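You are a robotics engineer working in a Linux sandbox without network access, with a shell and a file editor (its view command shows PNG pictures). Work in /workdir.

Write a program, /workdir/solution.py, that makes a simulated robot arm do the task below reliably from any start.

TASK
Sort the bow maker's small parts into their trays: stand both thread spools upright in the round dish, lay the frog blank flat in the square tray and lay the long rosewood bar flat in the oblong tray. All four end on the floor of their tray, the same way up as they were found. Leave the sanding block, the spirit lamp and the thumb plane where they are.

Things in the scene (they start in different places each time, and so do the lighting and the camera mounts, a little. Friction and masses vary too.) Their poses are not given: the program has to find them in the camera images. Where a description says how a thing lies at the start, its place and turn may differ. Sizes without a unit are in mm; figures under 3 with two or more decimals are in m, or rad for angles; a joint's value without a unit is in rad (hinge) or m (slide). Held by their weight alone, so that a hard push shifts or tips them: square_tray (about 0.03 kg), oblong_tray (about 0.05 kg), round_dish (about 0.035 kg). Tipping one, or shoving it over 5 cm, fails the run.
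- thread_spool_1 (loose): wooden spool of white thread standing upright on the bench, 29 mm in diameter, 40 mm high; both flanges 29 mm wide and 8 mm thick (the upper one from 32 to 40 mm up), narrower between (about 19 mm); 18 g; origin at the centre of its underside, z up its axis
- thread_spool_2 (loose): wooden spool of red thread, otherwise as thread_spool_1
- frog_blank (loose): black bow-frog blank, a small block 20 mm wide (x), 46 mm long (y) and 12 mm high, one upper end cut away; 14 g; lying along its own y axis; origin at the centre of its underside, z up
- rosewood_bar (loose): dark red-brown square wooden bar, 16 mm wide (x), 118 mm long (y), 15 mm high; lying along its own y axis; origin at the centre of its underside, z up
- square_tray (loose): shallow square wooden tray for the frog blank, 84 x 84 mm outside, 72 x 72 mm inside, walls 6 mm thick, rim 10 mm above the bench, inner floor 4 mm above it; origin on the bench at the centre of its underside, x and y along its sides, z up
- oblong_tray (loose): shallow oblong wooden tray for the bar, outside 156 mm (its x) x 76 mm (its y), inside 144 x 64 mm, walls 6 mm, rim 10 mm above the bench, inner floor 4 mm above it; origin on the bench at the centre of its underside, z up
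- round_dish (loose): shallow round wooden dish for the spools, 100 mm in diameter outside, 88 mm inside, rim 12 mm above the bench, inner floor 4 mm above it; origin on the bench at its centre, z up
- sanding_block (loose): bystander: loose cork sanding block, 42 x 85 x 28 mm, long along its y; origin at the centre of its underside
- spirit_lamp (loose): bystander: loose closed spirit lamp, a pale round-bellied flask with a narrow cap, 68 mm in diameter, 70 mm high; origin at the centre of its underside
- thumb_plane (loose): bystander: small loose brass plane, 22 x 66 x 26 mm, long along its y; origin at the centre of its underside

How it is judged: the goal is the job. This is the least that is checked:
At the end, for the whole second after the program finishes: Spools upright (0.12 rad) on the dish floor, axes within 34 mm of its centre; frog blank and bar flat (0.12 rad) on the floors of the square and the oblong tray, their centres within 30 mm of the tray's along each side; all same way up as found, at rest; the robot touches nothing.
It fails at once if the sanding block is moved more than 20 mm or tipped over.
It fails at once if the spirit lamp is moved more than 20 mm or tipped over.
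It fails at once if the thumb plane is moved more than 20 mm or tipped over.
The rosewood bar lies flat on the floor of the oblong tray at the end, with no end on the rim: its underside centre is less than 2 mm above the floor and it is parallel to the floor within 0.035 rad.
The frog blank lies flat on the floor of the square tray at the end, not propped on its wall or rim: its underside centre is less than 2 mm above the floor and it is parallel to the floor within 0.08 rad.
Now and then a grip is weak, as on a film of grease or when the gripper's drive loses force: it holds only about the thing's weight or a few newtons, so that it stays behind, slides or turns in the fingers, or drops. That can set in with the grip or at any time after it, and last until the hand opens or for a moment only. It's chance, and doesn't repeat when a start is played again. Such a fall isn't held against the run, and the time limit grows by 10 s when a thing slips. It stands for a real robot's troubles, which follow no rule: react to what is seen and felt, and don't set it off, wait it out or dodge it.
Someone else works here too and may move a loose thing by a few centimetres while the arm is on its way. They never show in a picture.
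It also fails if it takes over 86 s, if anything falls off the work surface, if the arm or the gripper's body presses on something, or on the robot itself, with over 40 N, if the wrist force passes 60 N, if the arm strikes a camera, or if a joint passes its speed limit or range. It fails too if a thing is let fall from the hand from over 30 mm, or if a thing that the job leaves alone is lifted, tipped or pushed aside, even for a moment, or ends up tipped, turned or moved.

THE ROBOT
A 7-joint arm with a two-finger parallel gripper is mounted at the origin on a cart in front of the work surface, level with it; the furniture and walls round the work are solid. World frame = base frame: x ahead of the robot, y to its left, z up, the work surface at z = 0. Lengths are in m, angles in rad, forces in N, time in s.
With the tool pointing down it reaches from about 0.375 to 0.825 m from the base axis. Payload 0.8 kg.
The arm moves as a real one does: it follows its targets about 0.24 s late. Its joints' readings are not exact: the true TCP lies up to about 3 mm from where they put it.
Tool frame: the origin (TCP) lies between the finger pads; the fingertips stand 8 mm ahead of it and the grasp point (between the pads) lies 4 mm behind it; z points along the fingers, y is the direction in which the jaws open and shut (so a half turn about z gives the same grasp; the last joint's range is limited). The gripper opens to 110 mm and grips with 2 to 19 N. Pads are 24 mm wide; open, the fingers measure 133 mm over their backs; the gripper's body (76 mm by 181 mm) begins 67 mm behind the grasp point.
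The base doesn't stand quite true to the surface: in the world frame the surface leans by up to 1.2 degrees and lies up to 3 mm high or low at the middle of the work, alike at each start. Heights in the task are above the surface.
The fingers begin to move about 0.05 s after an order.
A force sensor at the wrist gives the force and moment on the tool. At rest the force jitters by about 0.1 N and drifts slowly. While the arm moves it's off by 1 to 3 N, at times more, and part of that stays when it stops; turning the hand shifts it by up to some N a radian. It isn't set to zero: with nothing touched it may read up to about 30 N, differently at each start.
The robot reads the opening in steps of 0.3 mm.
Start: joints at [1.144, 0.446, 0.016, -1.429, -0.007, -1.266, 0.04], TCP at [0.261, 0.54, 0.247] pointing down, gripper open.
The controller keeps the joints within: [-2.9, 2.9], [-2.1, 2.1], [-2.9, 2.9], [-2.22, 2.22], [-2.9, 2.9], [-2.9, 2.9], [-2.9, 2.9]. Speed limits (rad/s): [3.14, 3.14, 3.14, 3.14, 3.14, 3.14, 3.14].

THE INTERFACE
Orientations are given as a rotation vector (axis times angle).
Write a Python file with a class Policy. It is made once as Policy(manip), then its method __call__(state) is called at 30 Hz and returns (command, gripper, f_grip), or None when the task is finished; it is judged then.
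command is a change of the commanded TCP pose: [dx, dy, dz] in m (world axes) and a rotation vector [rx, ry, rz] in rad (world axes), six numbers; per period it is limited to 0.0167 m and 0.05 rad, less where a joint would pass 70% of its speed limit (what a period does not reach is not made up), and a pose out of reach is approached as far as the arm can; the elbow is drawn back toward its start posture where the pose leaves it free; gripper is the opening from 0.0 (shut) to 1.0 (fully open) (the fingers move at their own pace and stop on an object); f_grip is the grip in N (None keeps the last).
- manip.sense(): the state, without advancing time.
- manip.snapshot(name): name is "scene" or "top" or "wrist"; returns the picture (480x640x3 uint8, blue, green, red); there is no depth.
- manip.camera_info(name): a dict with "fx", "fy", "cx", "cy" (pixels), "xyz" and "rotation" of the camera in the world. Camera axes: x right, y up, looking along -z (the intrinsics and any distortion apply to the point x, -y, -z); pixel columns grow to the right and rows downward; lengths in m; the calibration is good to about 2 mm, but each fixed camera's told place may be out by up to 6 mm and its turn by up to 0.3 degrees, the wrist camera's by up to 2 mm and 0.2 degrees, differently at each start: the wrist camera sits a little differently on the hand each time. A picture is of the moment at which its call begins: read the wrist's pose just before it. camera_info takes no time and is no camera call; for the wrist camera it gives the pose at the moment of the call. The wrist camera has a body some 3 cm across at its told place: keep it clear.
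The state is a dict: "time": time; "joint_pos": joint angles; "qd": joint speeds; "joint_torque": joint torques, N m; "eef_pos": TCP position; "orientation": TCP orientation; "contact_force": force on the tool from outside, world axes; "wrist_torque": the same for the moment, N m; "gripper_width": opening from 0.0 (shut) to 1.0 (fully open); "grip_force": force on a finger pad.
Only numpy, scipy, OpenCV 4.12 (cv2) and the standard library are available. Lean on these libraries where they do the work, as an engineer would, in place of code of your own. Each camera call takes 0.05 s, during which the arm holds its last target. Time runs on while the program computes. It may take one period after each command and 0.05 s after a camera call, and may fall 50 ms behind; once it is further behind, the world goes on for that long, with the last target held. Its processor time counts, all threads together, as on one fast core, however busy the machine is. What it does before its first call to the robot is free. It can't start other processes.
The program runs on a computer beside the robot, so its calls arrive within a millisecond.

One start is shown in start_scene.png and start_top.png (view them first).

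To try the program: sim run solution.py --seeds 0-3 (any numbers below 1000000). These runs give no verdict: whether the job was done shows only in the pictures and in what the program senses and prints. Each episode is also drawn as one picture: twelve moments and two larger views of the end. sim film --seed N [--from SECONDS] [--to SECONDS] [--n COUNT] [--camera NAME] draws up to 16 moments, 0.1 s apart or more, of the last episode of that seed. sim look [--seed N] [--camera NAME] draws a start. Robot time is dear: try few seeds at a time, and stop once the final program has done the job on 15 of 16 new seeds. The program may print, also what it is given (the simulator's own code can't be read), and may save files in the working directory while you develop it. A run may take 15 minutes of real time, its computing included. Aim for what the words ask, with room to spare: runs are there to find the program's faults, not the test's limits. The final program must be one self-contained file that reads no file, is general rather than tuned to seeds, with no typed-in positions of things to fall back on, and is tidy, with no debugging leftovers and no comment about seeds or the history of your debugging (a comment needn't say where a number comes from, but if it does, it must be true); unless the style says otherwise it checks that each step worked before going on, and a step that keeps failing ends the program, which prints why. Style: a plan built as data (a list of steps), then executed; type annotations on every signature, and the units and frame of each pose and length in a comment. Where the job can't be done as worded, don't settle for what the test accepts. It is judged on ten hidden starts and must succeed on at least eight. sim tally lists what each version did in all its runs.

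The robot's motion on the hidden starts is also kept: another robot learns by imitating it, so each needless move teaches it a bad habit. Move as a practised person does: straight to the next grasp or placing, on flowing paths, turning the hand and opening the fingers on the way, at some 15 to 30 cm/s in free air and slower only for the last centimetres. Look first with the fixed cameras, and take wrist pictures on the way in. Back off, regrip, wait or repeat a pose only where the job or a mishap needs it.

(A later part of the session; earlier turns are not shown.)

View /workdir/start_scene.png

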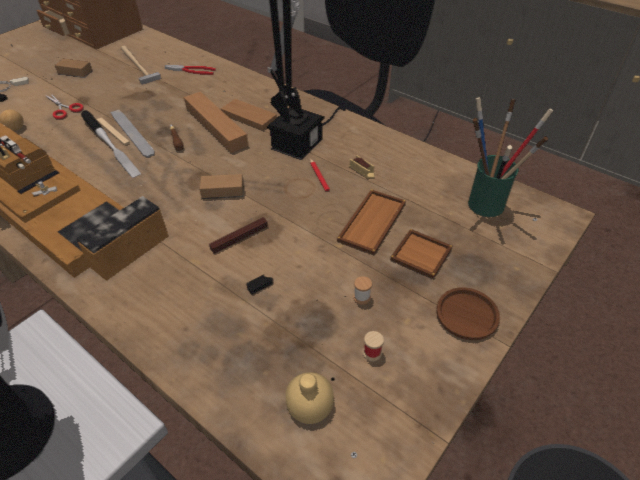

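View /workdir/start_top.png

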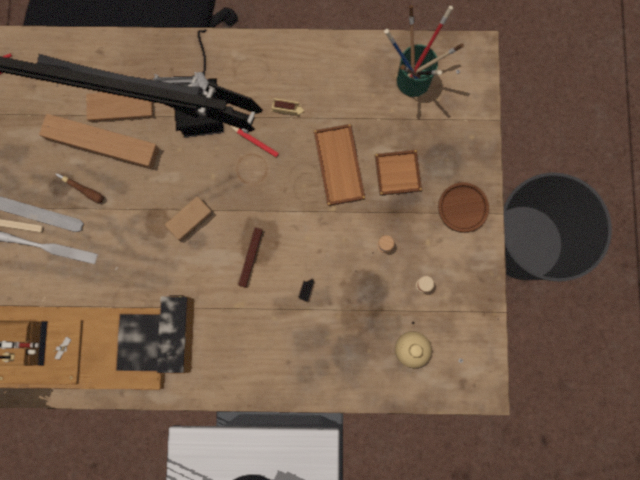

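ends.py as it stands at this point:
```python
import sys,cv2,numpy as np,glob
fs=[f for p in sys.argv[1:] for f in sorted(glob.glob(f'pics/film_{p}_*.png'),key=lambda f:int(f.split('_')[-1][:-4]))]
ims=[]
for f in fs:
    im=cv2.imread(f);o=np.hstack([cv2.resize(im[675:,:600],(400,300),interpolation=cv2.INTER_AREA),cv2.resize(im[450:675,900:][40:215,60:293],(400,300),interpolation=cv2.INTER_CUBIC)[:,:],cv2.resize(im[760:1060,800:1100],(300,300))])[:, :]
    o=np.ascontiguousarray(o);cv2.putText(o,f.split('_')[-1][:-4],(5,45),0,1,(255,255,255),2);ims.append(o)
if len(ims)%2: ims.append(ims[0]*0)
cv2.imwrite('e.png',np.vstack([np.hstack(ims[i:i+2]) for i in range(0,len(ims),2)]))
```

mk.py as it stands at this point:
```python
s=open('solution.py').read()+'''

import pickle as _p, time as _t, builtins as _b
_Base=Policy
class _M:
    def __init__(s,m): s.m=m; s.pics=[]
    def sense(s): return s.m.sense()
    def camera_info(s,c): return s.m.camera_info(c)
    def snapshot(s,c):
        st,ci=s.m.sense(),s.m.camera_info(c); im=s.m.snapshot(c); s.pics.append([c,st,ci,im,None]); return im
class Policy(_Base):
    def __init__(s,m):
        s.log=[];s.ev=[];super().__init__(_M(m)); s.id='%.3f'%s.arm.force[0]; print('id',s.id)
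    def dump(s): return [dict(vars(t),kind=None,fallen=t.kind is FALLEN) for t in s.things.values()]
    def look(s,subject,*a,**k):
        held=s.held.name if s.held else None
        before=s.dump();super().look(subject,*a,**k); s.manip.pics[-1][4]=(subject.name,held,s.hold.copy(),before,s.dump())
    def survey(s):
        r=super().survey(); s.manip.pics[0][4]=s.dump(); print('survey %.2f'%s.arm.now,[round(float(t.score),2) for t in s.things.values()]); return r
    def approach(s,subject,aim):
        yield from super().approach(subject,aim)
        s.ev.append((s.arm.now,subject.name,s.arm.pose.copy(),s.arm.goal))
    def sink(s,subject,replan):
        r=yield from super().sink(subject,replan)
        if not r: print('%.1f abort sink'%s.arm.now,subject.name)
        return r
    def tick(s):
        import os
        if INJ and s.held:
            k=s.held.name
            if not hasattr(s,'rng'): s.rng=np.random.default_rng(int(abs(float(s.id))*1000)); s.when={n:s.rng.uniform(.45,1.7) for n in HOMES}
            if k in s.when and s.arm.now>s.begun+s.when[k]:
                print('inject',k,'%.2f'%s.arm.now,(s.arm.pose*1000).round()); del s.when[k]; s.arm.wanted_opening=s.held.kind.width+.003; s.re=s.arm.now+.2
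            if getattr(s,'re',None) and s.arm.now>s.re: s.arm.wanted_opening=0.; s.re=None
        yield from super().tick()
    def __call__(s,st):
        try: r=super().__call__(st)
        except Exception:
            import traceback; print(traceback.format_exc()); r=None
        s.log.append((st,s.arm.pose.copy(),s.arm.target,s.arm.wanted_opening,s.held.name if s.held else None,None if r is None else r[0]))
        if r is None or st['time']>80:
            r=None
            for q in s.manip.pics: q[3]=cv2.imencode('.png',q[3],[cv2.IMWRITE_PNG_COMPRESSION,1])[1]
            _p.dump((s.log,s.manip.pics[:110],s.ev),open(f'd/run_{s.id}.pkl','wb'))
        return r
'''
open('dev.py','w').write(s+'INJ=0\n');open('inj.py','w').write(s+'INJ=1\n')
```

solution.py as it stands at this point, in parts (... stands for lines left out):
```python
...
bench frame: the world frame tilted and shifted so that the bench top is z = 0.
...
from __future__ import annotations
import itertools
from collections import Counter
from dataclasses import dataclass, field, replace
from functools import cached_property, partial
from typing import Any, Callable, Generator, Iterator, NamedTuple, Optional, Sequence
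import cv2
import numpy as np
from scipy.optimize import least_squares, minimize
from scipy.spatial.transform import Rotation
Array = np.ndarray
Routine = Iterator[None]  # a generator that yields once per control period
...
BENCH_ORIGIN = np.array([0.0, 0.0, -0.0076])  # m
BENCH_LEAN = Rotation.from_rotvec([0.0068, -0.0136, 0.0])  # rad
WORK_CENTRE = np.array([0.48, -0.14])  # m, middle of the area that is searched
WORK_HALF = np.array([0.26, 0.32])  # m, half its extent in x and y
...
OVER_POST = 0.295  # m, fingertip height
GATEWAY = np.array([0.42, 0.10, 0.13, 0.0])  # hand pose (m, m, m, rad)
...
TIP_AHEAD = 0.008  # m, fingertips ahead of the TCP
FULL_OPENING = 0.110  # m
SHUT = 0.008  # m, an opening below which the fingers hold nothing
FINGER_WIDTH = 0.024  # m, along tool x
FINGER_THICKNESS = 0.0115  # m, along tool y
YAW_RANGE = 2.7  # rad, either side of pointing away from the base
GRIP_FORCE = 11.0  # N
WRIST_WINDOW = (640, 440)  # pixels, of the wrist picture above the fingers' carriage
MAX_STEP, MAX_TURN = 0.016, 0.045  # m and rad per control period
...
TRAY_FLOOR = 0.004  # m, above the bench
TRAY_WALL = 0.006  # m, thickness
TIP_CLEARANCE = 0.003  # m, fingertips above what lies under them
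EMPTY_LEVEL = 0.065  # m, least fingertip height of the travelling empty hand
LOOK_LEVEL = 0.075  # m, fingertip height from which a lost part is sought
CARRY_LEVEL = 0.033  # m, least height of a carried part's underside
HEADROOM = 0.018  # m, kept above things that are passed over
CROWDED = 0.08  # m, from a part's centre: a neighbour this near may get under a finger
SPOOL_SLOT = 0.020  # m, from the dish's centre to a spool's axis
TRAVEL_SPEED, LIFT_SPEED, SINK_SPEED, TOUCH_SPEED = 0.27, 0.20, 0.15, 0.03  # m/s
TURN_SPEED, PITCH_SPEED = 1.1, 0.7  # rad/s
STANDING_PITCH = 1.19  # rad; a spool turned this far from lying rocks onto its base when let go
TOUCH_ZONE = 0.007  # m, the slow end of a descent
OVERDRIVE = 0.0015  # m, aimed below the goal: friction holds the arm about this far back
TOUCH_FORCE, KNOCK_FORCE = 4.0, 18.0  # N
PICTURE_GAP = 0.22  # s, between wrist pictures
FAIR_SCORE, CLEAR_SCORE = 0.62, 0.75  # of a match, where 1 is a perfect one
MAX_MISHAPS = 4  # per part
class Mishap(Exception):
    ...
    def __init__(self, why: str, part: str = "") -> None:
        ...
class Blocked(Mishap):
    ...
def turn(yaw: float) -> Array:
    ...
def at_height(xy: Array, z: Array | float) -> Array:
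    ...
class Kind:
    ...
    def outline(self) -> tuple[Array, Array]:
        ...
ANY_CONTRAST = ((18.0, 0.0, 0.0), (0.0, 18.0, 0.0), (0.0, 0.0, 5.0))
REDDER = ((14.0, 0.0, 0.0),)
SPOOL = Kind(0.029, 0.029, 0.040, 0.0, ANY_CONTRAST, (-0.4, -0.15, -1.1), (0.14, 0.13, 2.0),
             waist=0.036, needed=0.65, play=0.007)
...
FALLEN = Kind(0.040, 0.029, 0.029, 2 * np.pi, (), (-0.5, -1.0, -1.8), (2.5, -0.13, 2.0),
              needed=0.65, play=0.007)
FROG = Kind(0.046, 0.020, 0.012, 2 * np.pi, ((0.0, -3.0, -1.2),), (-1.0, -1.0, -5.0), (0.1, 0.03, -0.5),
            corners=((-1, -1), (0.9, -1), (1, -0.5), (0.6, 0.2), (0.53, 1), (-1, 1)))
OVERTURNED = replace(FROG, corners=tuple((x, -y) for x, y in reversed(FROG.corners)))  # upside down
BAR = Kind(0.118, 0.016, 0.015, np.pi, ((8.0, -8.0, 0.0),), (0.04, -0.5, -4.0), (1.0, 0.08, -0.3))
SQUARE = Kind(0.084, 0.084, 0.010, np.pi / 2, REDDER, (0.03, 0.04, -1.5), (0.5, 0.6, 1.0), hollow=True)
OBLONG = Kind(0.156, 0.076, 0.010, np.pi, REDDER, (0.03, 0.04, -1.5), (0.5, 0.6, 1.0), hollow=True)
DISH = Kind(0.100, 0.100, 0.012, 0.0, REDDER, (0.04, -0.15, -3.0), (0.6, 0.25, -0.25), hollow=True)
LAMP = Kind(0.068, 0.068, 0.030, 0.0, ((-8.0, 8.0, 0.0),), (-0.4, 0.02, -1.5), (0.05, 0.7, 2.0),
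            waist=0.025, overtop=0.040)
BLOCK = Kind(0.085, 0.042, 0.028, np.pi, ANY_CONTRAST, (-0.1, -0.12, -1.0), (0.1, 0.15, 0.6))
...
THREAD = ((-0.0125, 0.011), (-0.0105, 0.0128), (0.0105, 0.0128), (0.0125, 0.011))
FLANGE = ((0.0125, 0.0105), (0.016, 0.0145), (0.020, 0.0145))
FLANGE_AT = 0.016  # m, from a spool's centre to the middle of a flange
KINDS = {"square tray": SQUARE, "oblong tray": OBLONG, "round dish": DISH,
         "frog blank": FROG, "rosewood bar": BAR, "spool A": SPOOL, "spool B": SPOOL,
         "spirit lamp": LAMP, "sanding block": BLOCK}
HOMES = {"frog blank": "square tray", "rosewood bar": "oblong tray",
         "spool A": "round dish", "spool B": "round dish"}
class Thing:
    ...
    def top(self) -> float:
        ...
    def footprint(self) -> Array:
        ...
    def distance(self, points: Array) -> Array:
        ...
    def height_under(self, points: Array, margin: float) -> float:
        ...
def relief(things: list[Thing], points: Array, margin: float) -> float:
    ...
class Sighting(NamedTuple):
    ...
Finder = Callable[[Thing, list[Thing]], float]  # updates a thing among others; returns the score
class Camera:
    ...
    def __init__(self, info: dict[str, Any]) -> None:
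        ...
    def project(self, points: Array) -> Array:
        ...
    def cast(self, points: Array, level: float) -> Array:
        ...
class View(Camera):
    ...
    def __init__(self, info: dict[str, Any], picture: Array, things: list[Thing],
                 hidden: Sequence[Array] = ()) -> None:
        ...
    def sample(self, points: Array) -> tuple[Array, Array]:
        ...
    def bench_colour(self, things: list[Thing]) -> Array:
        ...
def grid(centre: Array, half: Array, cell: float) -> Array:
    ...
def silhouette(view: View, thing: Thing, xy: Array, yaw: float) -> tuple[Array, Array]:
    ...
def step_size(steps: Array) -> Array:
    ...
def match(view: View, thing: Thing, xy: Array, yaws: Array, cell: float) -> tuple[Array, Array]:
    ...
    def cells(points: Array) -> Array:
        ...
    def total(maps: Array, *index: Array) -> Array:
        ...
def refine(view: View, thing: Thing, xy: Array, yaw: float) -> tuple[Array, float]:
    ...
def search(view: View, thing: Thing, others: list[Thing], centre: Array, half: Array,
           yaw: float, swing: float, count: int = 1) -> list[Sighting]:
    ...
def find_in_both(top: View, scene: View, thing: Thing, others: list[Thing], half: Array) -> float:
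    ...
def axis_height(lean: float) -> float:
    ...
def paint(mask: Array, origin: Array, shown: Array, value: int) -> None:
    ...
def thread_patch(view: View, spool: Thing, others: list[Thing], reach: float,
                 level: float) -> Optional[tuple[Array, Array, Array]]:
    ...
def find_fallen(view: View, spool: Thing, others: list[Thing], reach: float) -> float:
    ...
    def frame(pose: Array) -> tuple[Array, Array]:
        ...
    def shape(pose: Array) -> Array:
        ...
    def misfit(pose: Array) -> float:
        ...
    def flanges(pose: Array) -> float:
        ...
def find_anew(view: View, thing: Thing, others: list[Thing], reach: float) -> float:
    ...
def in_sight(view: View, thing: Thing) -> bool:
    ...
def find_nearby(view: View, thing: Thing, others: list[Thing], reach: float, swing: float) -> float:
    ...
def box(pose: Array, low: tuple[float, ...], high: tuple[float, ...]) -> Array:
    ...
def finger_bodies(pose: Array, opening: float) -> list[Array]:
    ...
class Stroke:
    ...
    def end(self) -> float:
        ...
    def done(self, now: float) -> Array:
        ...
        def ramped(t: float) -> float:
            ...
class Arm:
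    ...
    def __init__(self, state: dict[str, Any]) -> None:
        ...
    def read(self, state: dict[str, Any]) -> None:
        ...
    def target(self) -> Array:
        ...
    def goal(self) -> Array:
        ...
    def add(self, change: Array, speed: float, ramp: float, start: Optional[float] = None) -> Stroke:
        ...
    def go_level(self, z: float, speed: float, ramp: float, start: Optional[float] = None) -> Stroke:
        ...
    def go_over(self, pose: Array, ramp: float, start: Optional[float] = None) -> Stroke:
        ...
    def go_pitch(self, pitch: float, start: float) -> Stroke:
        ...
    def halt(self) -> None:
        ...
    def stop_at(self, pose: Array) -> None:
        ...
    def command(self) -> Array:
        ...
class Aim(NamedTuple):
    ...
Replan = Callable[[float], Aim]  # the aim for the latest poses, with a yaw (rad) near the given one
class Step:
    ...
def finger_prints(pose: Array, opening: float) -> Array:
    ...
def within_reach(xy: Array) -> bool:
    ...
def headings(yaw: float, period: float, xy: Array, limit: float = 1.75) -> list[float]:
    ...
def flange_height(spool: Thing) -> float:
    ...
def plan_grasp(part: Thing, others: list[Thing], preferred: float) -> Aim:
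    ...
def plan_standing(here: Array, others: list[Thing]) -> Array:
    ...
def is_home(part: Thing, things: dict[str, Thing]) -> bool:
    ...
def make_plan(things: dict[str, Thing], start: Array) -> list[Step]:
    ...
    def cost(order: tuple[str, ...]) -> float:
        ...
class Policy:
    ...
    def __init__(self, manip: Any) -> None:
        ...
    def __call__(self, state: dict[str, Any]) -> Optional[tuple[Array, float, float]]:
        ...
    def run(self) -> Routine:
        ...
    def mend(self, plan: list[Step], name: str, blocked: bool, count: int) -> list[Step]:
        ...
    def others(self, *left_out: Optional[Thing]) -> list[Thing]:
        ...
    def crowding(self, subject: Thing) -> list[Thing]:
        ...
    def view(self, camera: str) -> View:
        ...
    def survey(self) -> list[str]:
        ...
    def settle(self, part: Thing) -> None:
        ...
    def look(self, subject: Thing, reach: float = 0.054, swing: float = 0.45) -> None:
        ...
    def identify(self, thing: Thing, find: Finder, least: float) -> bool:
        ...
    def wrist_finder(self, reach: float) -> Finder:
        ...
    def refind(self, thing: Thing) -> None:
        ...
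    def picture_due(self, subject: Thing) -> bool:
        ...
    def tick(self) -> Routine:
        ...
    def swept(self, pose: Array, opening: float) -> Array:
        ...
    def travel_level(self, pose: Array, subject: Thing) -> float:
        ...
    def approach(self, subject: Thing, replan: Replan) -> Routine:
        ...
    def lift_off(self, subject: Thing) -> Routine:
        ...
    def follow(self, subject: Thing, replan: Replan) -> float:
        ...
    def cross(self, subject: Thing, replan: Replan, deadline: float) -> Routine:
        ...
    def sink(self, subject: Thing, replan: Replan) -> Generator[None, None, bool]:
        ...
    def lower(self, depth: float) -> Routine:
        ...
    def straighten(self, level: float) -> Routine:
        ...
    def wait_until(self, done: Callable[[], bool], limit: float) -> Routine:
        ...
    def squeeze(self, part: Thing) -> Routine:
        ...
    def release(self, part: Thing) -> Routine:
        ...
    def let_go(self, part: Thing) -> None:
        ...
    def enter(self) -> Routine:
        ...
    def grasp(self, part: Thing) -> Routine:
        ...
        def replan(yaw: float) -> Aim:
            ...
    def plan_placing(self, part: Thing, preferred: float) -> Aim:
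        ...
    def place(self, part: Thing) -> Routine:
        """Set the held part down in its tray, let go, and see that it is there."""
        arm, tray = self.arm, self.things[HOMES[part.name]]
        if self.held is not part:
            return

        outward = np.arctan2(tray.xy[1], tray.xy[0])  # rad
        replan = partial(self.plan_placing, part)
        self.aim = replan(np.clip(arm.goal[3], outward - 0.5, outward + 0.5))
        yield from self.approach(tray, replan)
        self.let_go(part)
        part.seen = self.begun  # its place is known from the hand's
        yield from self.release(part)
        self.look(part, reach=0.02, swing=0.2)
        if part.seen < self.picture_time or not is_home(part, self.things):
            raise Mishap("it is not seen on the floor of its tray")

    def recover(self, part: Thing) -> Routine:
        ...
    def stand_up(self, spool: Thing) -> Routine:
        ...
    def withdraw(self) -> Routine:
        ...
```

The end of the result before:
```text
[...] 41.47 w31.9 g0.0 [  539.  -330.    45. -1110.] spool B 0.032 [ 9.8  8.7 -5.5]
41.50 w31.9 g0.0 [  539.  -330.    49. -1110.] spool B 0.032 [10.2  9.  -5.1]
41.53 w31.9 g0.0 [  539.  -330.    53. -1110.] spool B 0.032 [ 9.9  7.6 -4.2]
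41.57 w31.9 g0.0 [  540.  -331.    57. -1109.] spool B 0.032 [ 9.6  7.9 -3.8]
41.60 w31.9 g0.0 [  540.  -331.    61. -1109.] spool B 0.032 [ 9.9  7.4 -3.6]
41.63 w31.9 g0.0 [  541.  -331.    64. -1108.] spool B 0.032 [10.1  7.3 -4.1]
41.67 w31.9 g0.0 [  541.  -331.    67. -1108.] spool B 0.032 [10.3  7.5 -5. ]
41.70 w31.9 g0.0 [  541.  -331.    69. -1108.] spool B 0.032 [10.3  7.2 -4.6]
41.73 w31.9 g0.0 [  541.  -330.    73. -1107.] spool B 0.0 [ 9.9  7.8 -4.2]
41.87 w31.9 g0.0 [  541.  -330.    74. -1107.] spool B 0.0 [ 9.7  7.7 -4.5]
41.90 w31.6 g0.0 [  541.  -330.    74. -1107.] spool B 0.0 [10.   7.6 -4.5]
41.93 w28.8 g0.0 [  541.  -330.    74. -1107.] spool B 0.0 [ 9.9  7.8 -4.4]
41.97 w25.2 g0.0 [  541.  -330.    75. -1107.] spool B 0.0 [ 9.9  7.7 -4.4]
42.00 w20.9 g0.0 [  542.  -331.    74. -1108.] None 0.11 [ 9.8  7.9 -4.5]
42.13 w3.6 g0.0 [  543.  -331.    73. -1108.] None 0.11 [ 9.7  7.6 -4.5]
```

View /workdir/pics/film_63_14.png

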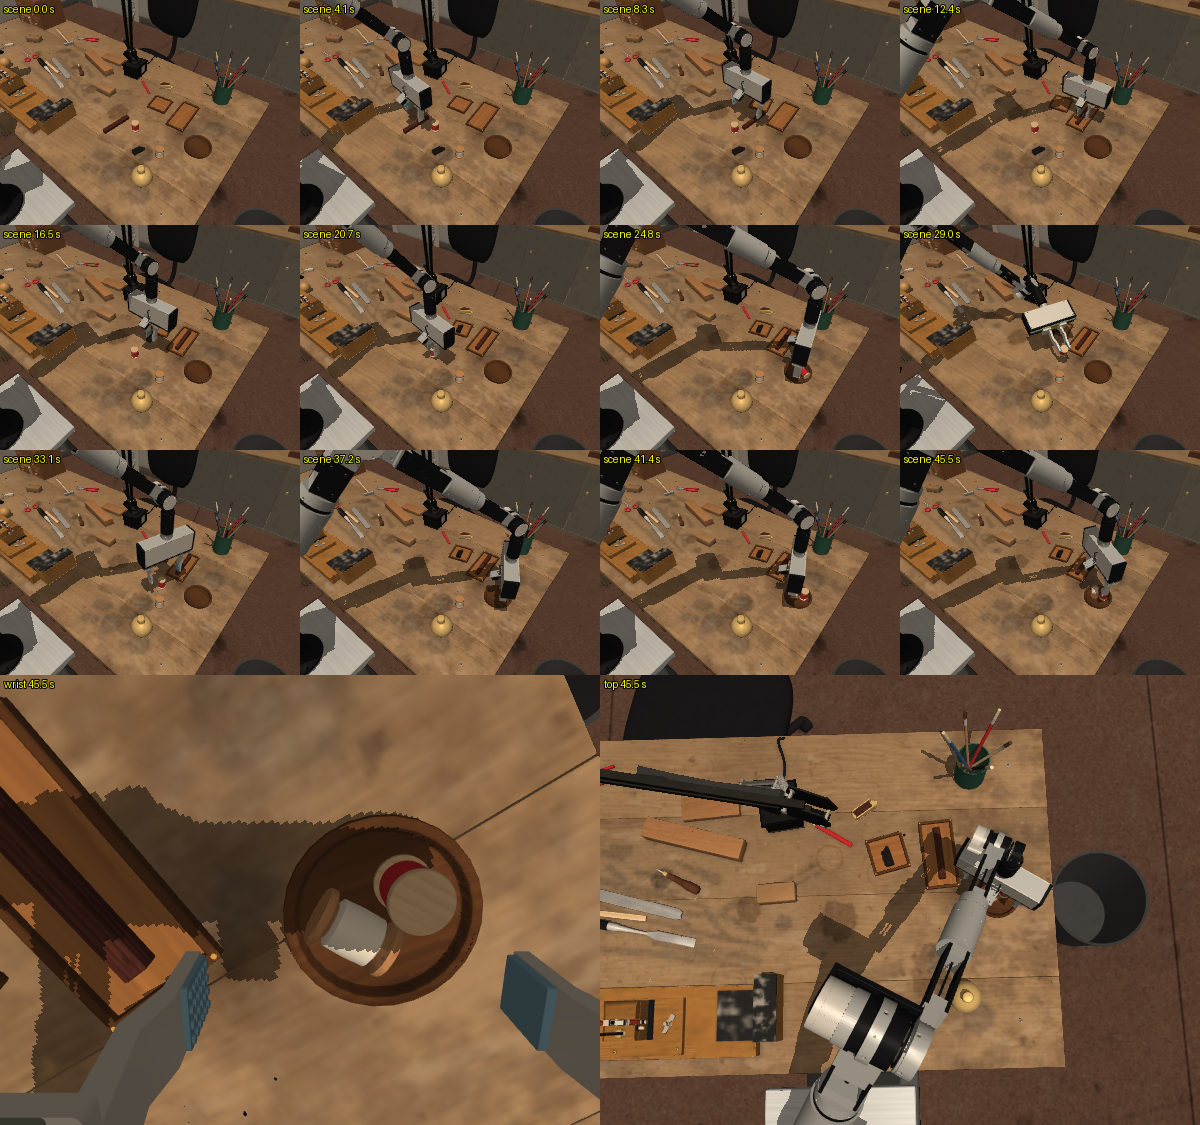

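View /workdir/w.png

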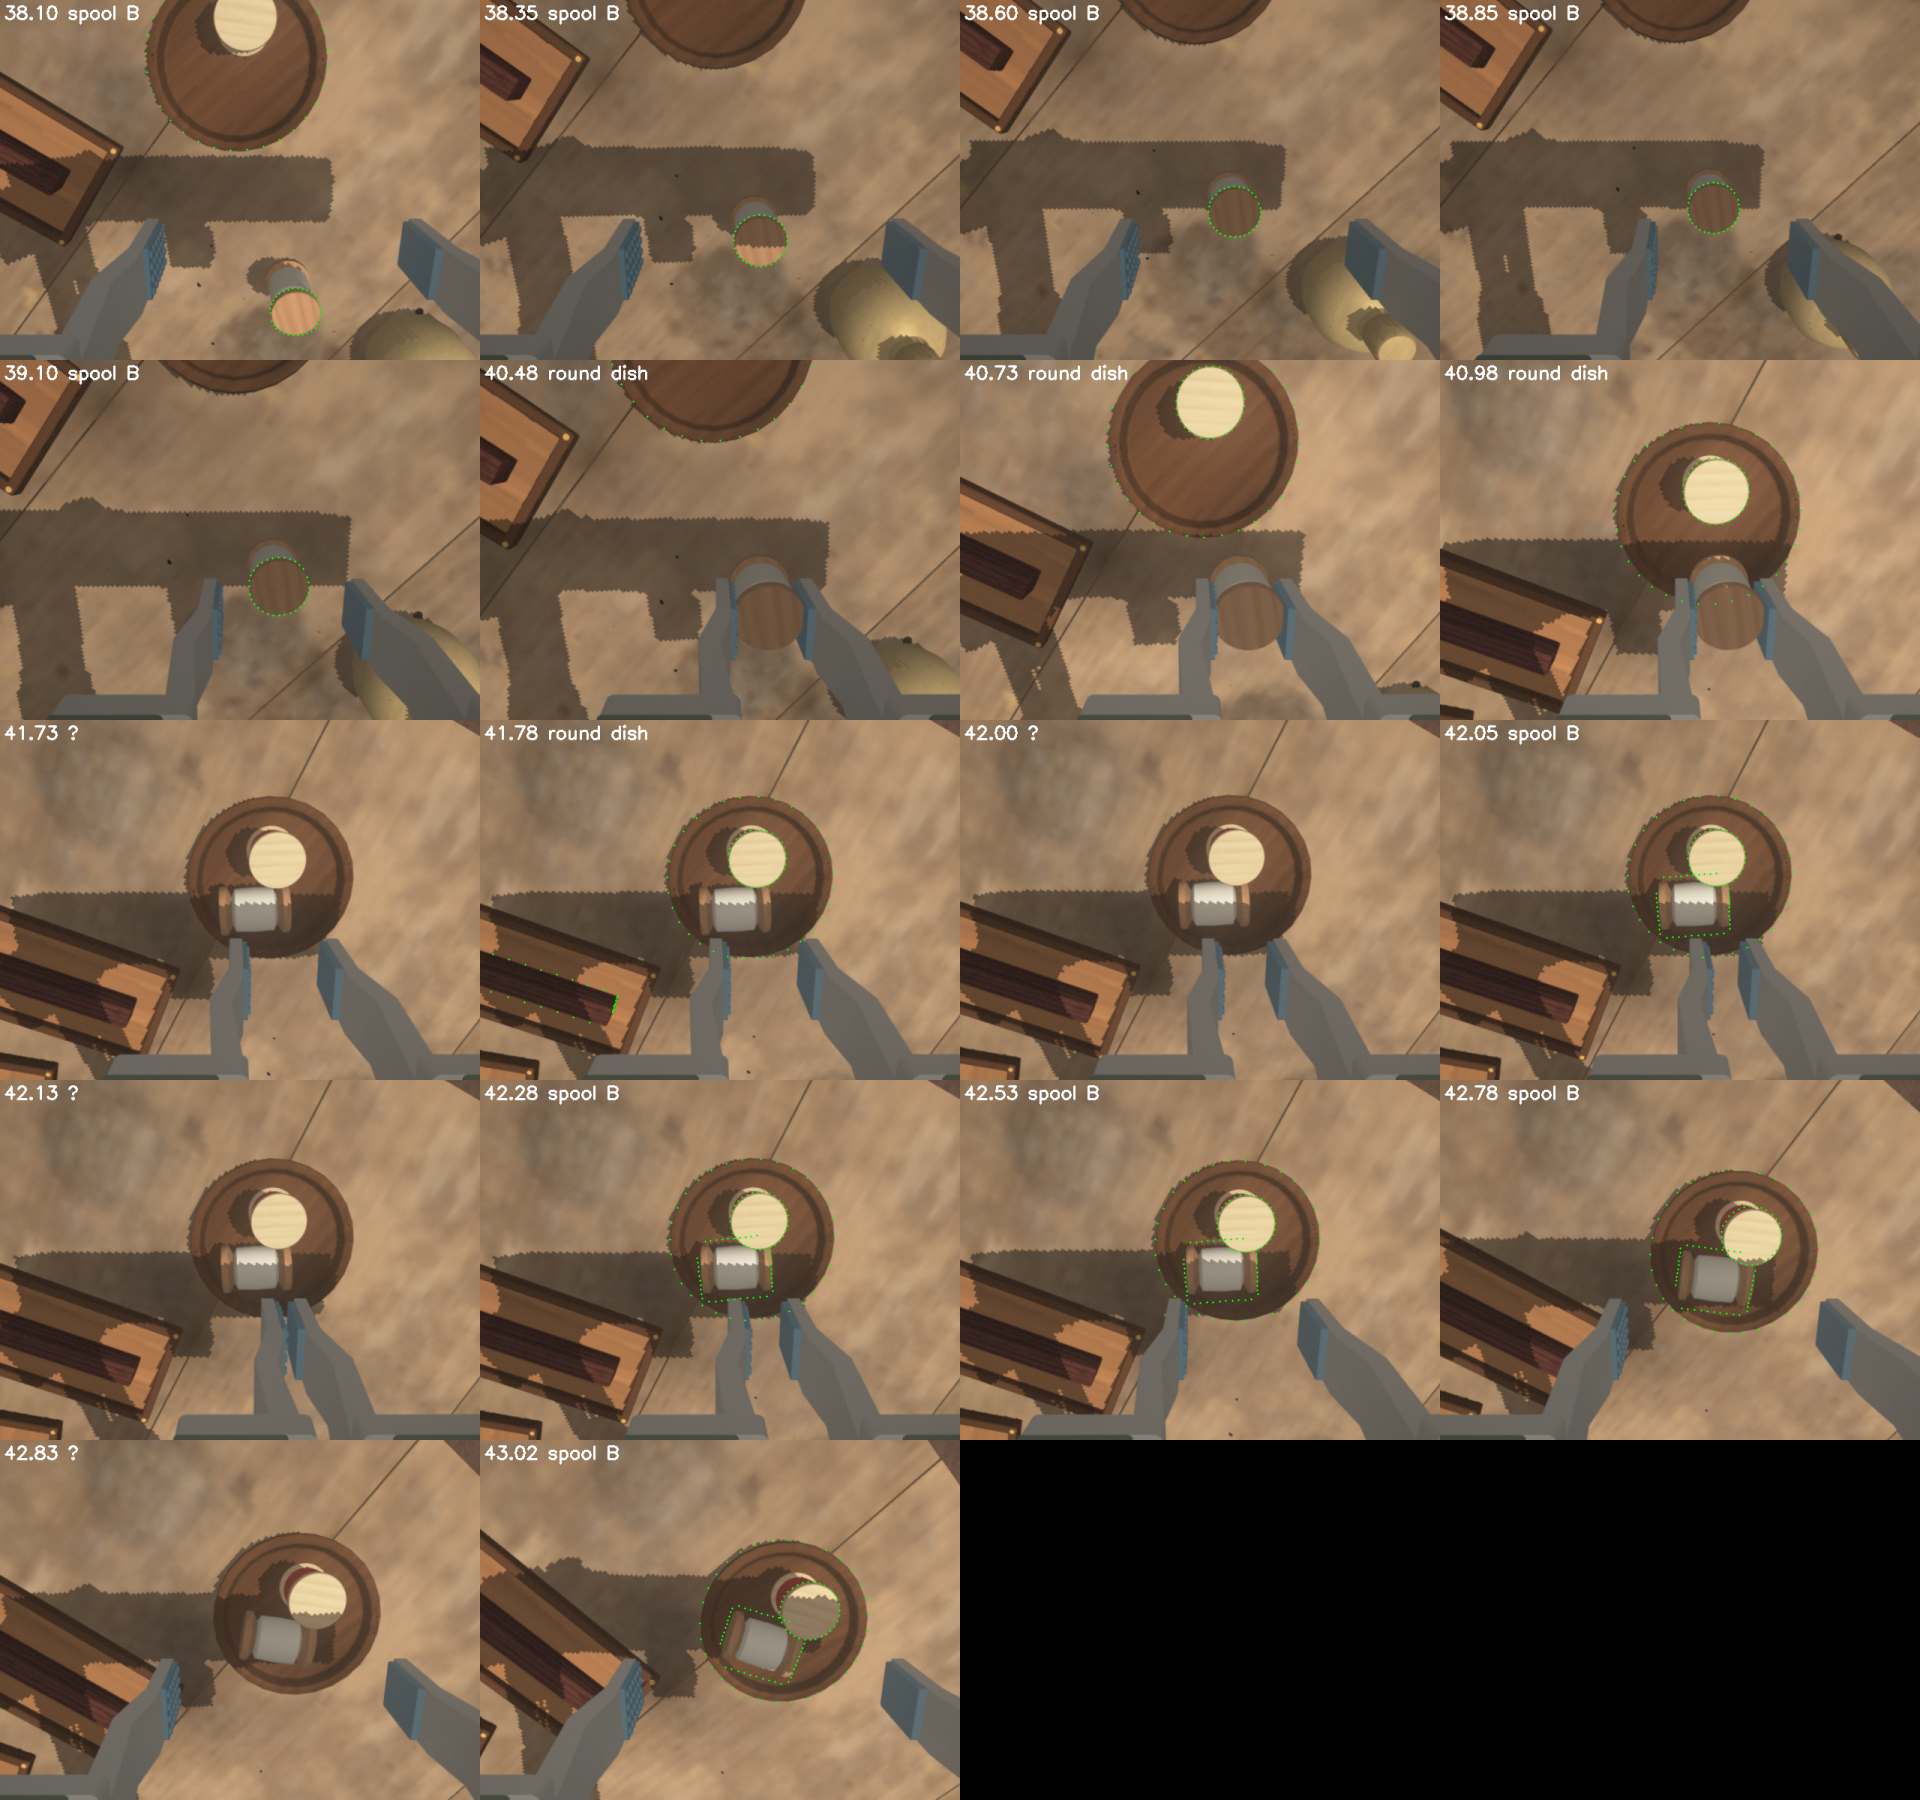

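```bash
cd /workdir && python3 - <<'E'
s=open('solution.py').read()
s=s.replace("""        if self.held is not part:
            return

""","""        if self.held is not part:
            return
""")
open('with_dev.py','w').write(s)
open('solution.py','w').write(''.join(l for l in s.splitlines(True) if '#DEV' not in l))
E
sed -i "s/open('solution.py')/open('with_dev.py')/" mk.py
python3 -m pyflakes solution.py; grep -n -i "DEV\b\|seed\|debug" solution.py
python3 - <<'E'
import ast,re
s=open('/workdir/solution.py').read();t=ast.parse(s)
for n in ast.walk(t):
    if isinstance(n,ast.FunctionDef):
        a=n.args; 
        if n.returns is None or any(x.annotation is None and x.arg!='self' for x in a.args+([a.vararg] if a.vararg else [])): print('unannot',n.name)
        if not ast.get_docstring(n): print('nodoc',n.name)
for w in set(re.findall(r'\b[A-Za-z_]{3,}\b',s)):
    if (w.isupper() or re.search(r'def '+w+r'\b',s)) and len(re.findall(r'\b'+w+r'\b',s))==1: print('once',w)
print(max(map(len,s.splitlines())))
E
python3 ends.py 63
```

View /workdir/e.png

```text
nodoc __init__
nodoc __init__
nodoc __init__
once INTER_LINEAR
once __call__
once MORPH_OPEN
115
```

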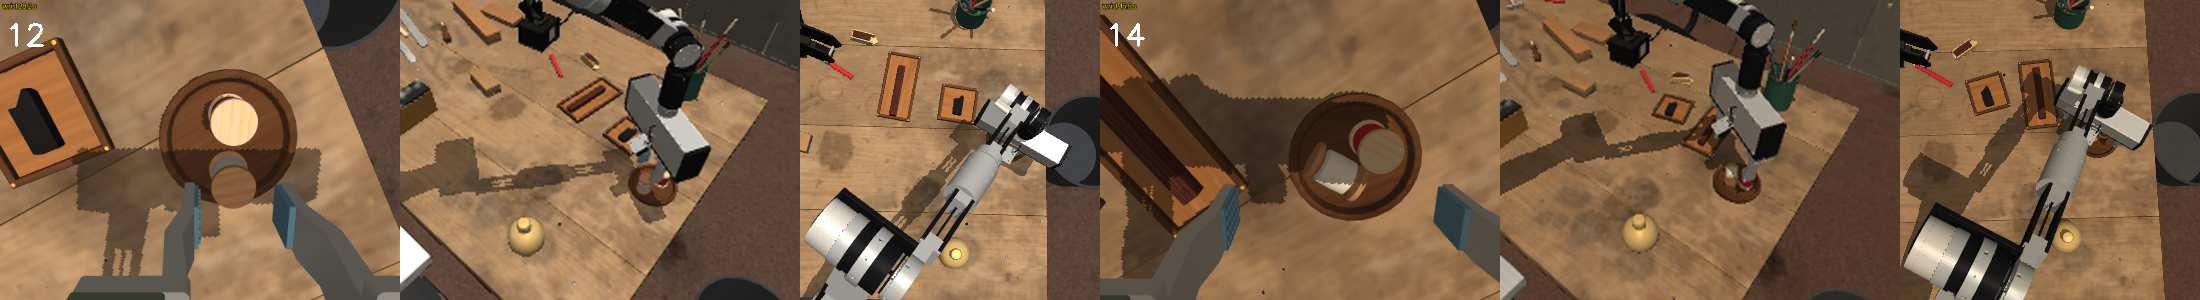

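```bash
cd /workdir && sim run solution.py --seeds 100-103 | tee out.txt | cut -c1-240; python3 ends.py $(grep -o "film_[0-9]*" out.txt | head -1 | cut -c6-)
```

View /workdir/e.png

```text
seed 100: ran (24.37 s, 0.33 s of it while the program computed)
  peaks (forces smoothed over 0.04 s; joint_speed as a share of its limit): {'wrist_N': 4.62, 'joint_speed': 0.33}
  printed:
    23.1 s: all four parts are in their trays.
seed 101: ran (25.25 s, 0.52 s of it while the program computed)
  peaks (forces smoothed over 0.04 s; joint_speed as a share of its limit): {'wrist_N': 4.51, 'joint_speed': 0.28}
  printed:
    23.9 s: all four parts are in their trays.
seed 102: ran (25.46 s, 0.44 s of it while the program computed)
  peaks (forces smoothed over 0.04 s; joint_speed as a share of its limit): {'wrist_N': 4.92, 'joint_speed': 0.26}; upsets: ['thread_spool_1 was moved 26 mm at 2.6 s']
  printed:
    24.2 s: all four parts are in their trays.
seed 103: ran (26.19 s, 0.54 s of it while the program computed)
  peaks (forces smoothed over 0.04 s; joint_speed as a share of its limit): {'wrist_N': 5.96, 'joint_speed': 0.25}; upsets: ['thread_spool_1 was moved 18 mm at 2.9 s']
  printed:
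    24.9 s: all four parts are in their trays.
seed 100 drawn, picture: /workdir/pics/film_67_100.png
seed 101 drawn, picture: /workdir/pics/film_67_101.png
seed 102 drawn, picture: /workdir/pics/film_67_102.png
seed 103 drawn, picture: /workdir/pics/film_67_103.png
4 run
```

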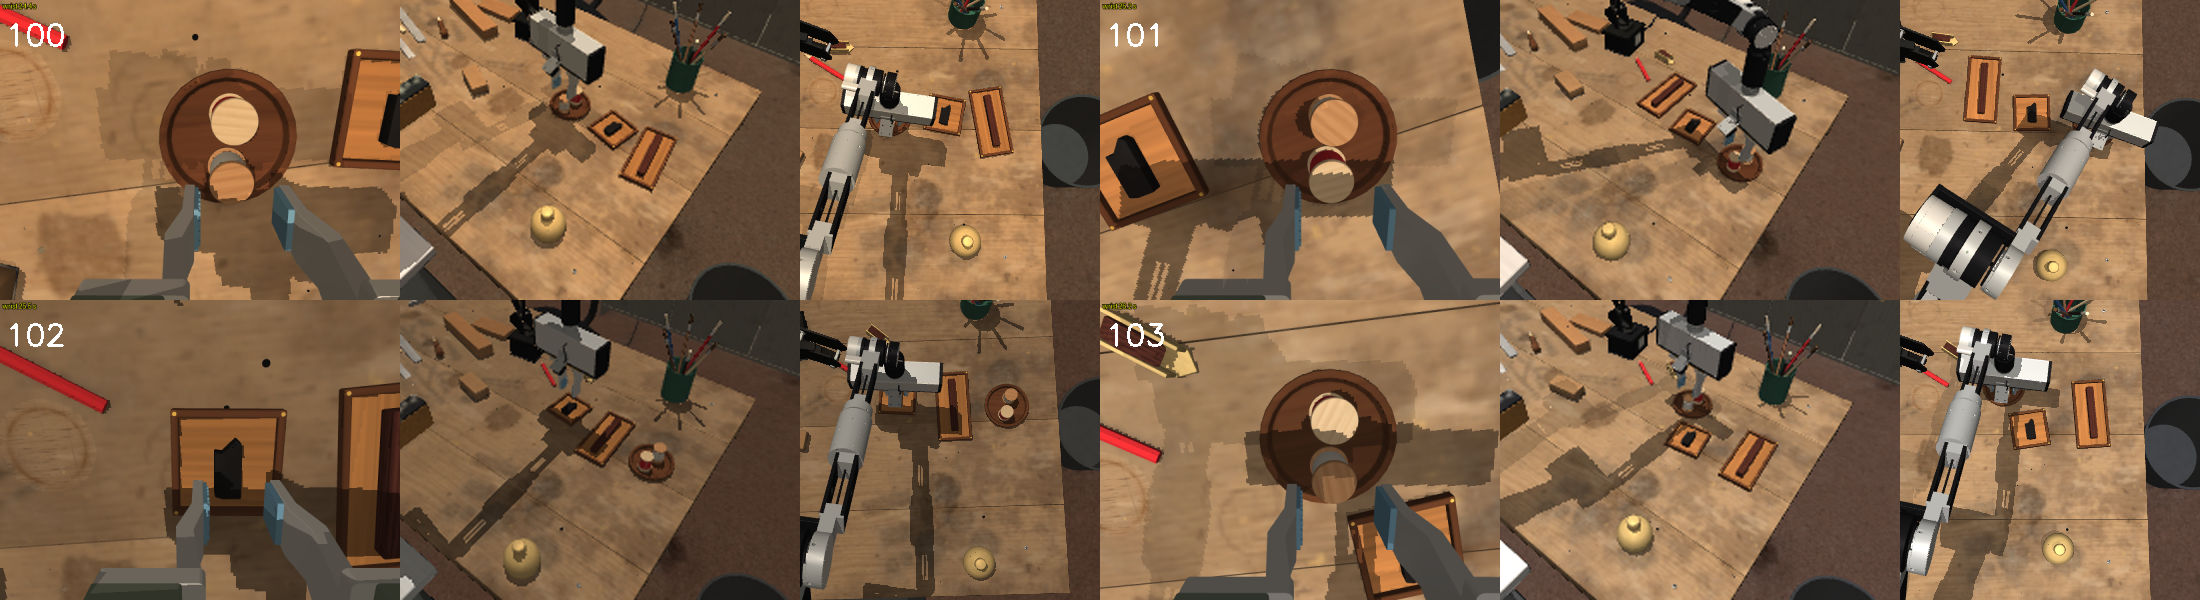

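```bash
cd /workdir && sim run solution.py --seeds 104-107 | tee out.txt | cut -c1-240; python3 ends.py $(grep -o "film_[0-9]*" out.txt | head -1 | cut -c6-)
```

View /workdir/e.png

```text
seed 104: ran (27.21 s, 0.39 s of it while the program computed)
  peaks (forces smoothed over 0.04 s; joint_speed as a share of its limit): {'wrist_N': 4.66, 'joint_speed': 0.37}
  printed:
    25.9 s: all four parts are in their trays.
seed 105: ran (23.44 s, 0.62 s of it while the program computed)
  peaks (forces smoothed over 0.04 s; joint_speed as a share of its limit): {'wrist_N': 4.73, 'joint_speed': 0.44}; upsets: ['thread_spool_1 was moved 29 mm at 3.2 s']
  printed:
    22.1 s: all four parts are in their trays.
seed 106: ran (29.33 s, 1.07 s of it while the program computed)
  peaks (forces smoothed over 0.04 s; joint_speed as a share of its limit): {'wrist_N': 3.08, 'joint_speed': 0.34}
  printed:
    5.9 s, place frog blank: it slipped out of the fingers
    28.0 s: all four parts are in their trays.
seed 107: ran (27.88 s, 0.9 s of it while the program computed)
  peaks (forces smoothed over 0.04 s; joint_speed as a share of its limit): {'wrist_N': 3.49, 'joint_speed': 0.3}
  printed:
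    26.6 s: all four parts are in their trays.
seed 104 drawn, picture: /workdir/pics/film_71_104.png
seed 105 drawn, picture: /workdir/pics/film_71_105.png
seed 106 drawn, picture: /workdir/pics/film_71_106.png
seed 107 drawn, picture: /workdir/pics/film_71_107.png
4 run
```

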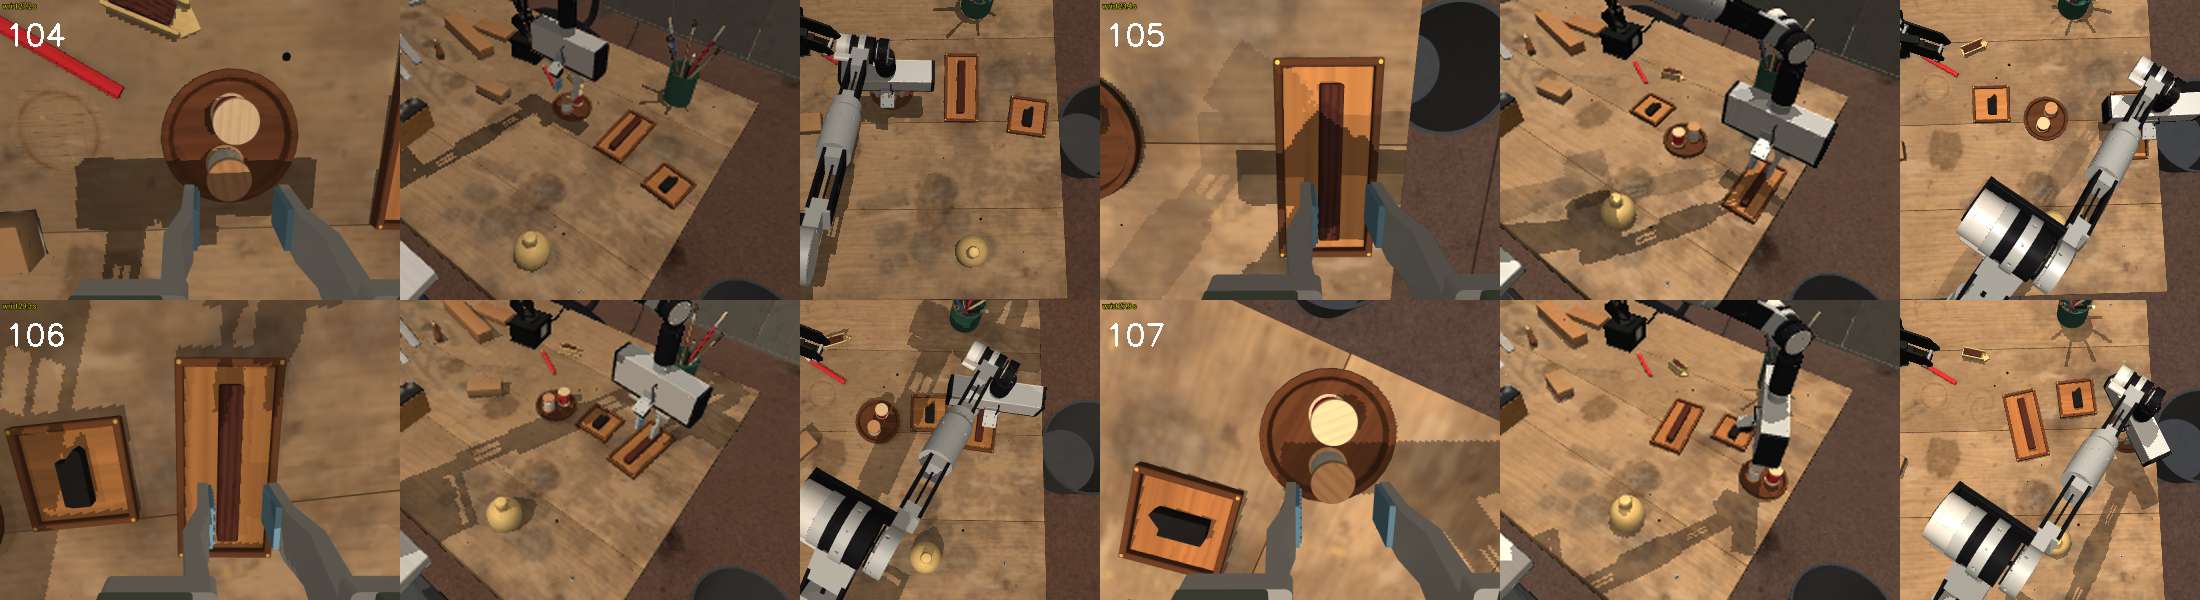

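```bash
cd /workdir && sim run solution.py --seeds 108-111 | tee out.txt | cut -c1-240; python3 ends.py $(grep -o "film_[0-9]*" out.txt | head -1 | cut -c6-)
```

View /workdir/e.png

```text
seed 108: ran (25.47 s, 0.43 s of it while the program computed)
  peaks (forces smoothed over 0.04 s; joint_speed as a share of its limit): {'wrist_N': 7.38, 'joint_speed': 0.25}; upsets: ['thread_spool_1 was moved 27 mm at 3.2 s']
  printed:
    24.2 s: all four parts are in their trays.
seed 109: ran (24.34 s, 0.86 s of it while the program computed)
  peaks (forces smoothed over 0.04 s; joint_speed as a share of its limit): {'wrist_N': 6.65, 'joint_speed': 0.24}
  printed:
    23.0 s: all four parts are in their trays.
seed 110: ran (23.67 s, 0.75 s of it while the program computed)
  peaks (forces smoothed over 0.04 s; joint_speed as a share of its limit): {'wrist_N': 3.94, 'joint_speed': 0.23}
  printed:
    22.4 s: all four parts are in their trays.
seed 111: ran (25.68 s, 0.8 s of it while the program computed)
  peaks (forces smoothed over 0.04 s; joint_speed as a share of its limit): {'wrist_N': 6.66, 'joint_speed': 0.3}
  printed:
    24.4 s: all four parts are in their trays.
seed 108 drawn, picture: /workdir/pics/film_75_108.png
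seed 109 drawn, picture: /workdir/pics/film_75_109.png
seed 110 drawn, picture: /workdir/pics/film_75_110.png
seed 111 drawn, picture: /workdir/pics/film_75_111.png
4 run
```

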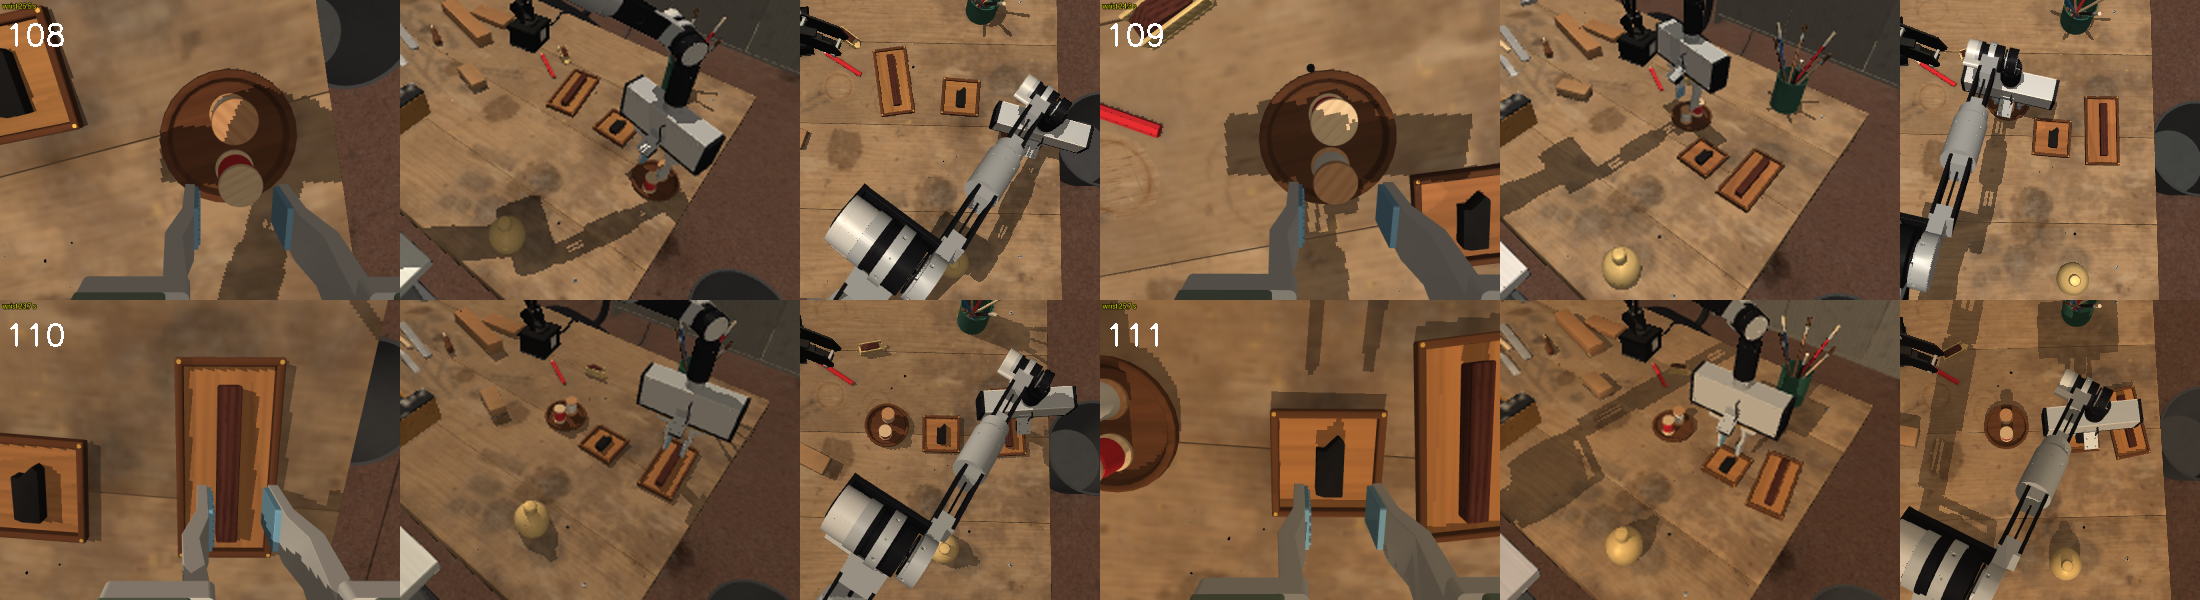

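```bash
cd /workdir && sim run solution.py --seeds 112-115 | tee out.txt | cut -c1-240; python3 ends.py $(grep -o "film_[0-9]*" out.txt | head -1 | cut -c6-); sim tally | tail -5
```

View /workdir/e.png

```text
seed 112: ran (26.19 s, 0.68 s of it while the program computed)
  peaks (forces smoothed over 0.04 s; joint_speed as a share of its limit): {'wrist_N': 5.08, 'joint_speed': 0.26}
  printed:
    24.9 s: all four parts are in their trays.
seed 113: ran (26.16 s, 0.82 s of it while the program computed)
  peaks (forces smoothed over 0.04 s; joint_speed as a share of its limit): {'wrist_N': 6.06, 'joint_speed': 0.28}
  printed:
    24.9 s: all four parts are in their trays.
seed 114: ran (24.24 s, 0.79 s of it while the program computed)
  peaks (forces smoothed over 0.04 s; joint_speed as a share of its limit): {'wrist_N': 3.15, 'joint_speed': 0.29}
  printed:
    22.9 s: all four parts are in their trays.
seed 115: ran (26.87 s, 0.72 s of it while the program computed)
  peaks (forces smoothed over 0.04 s; joint_speed as a share of its limit): {'wrist_N': 4.14, 'joint_speed': 0.33}
  printed:
    25.6 s: all four parts are in their trays.
seed 112 drawn, picture: /workdir/pics/film_79_112.png
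seed 113 drawn, picture: /workdir/pics/film_79_113.png
seed 114 drawn, picture: /workdir/pics/film_79_114.png
seed 115 drawn, picture: /workdir/pics/film_79_115.png
4 run
version 13, dev.py: 8 runs, on seeds 16-23; peak wrist force 49 N, highest fall 0 mm, largest shift of a thing to be left alone 0 mm
version 14, dev.py: 4 runs, on seeds 18-19,21,23; peak wrist force 0 N, highest fall 0 mm, largest shift of a thing to be left alone 0 mm
version 15, dev.py: 4 runs, on seeds 18-19,21,23; peak wrist force 6 N, highest fall 0 mm, largest shift of a thing to be left alone 0 mm
version 16, inj.py: 2 runs, on seeds 12,14; peak wrist force 9 N, highest fall 38 mm, largest shift of a thing to be left alone 0 mm
version 17, solution.py as it stands: 16 runs, on seeds 100-115; peak wrist force 7 N, highest fall 0 mm, largest shift of a thing to be left alone 0 mm
```

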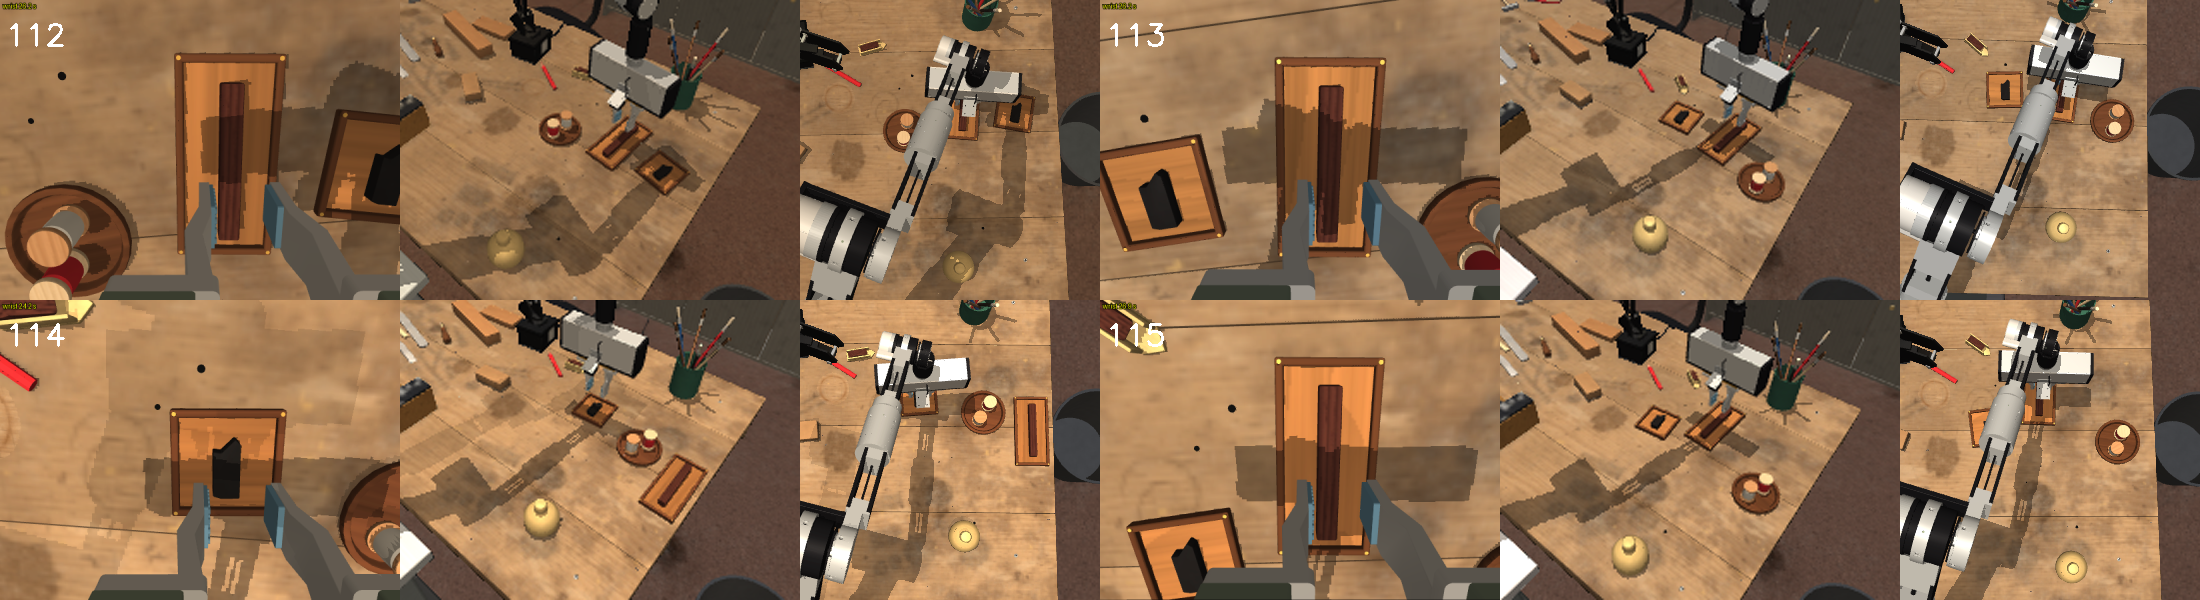

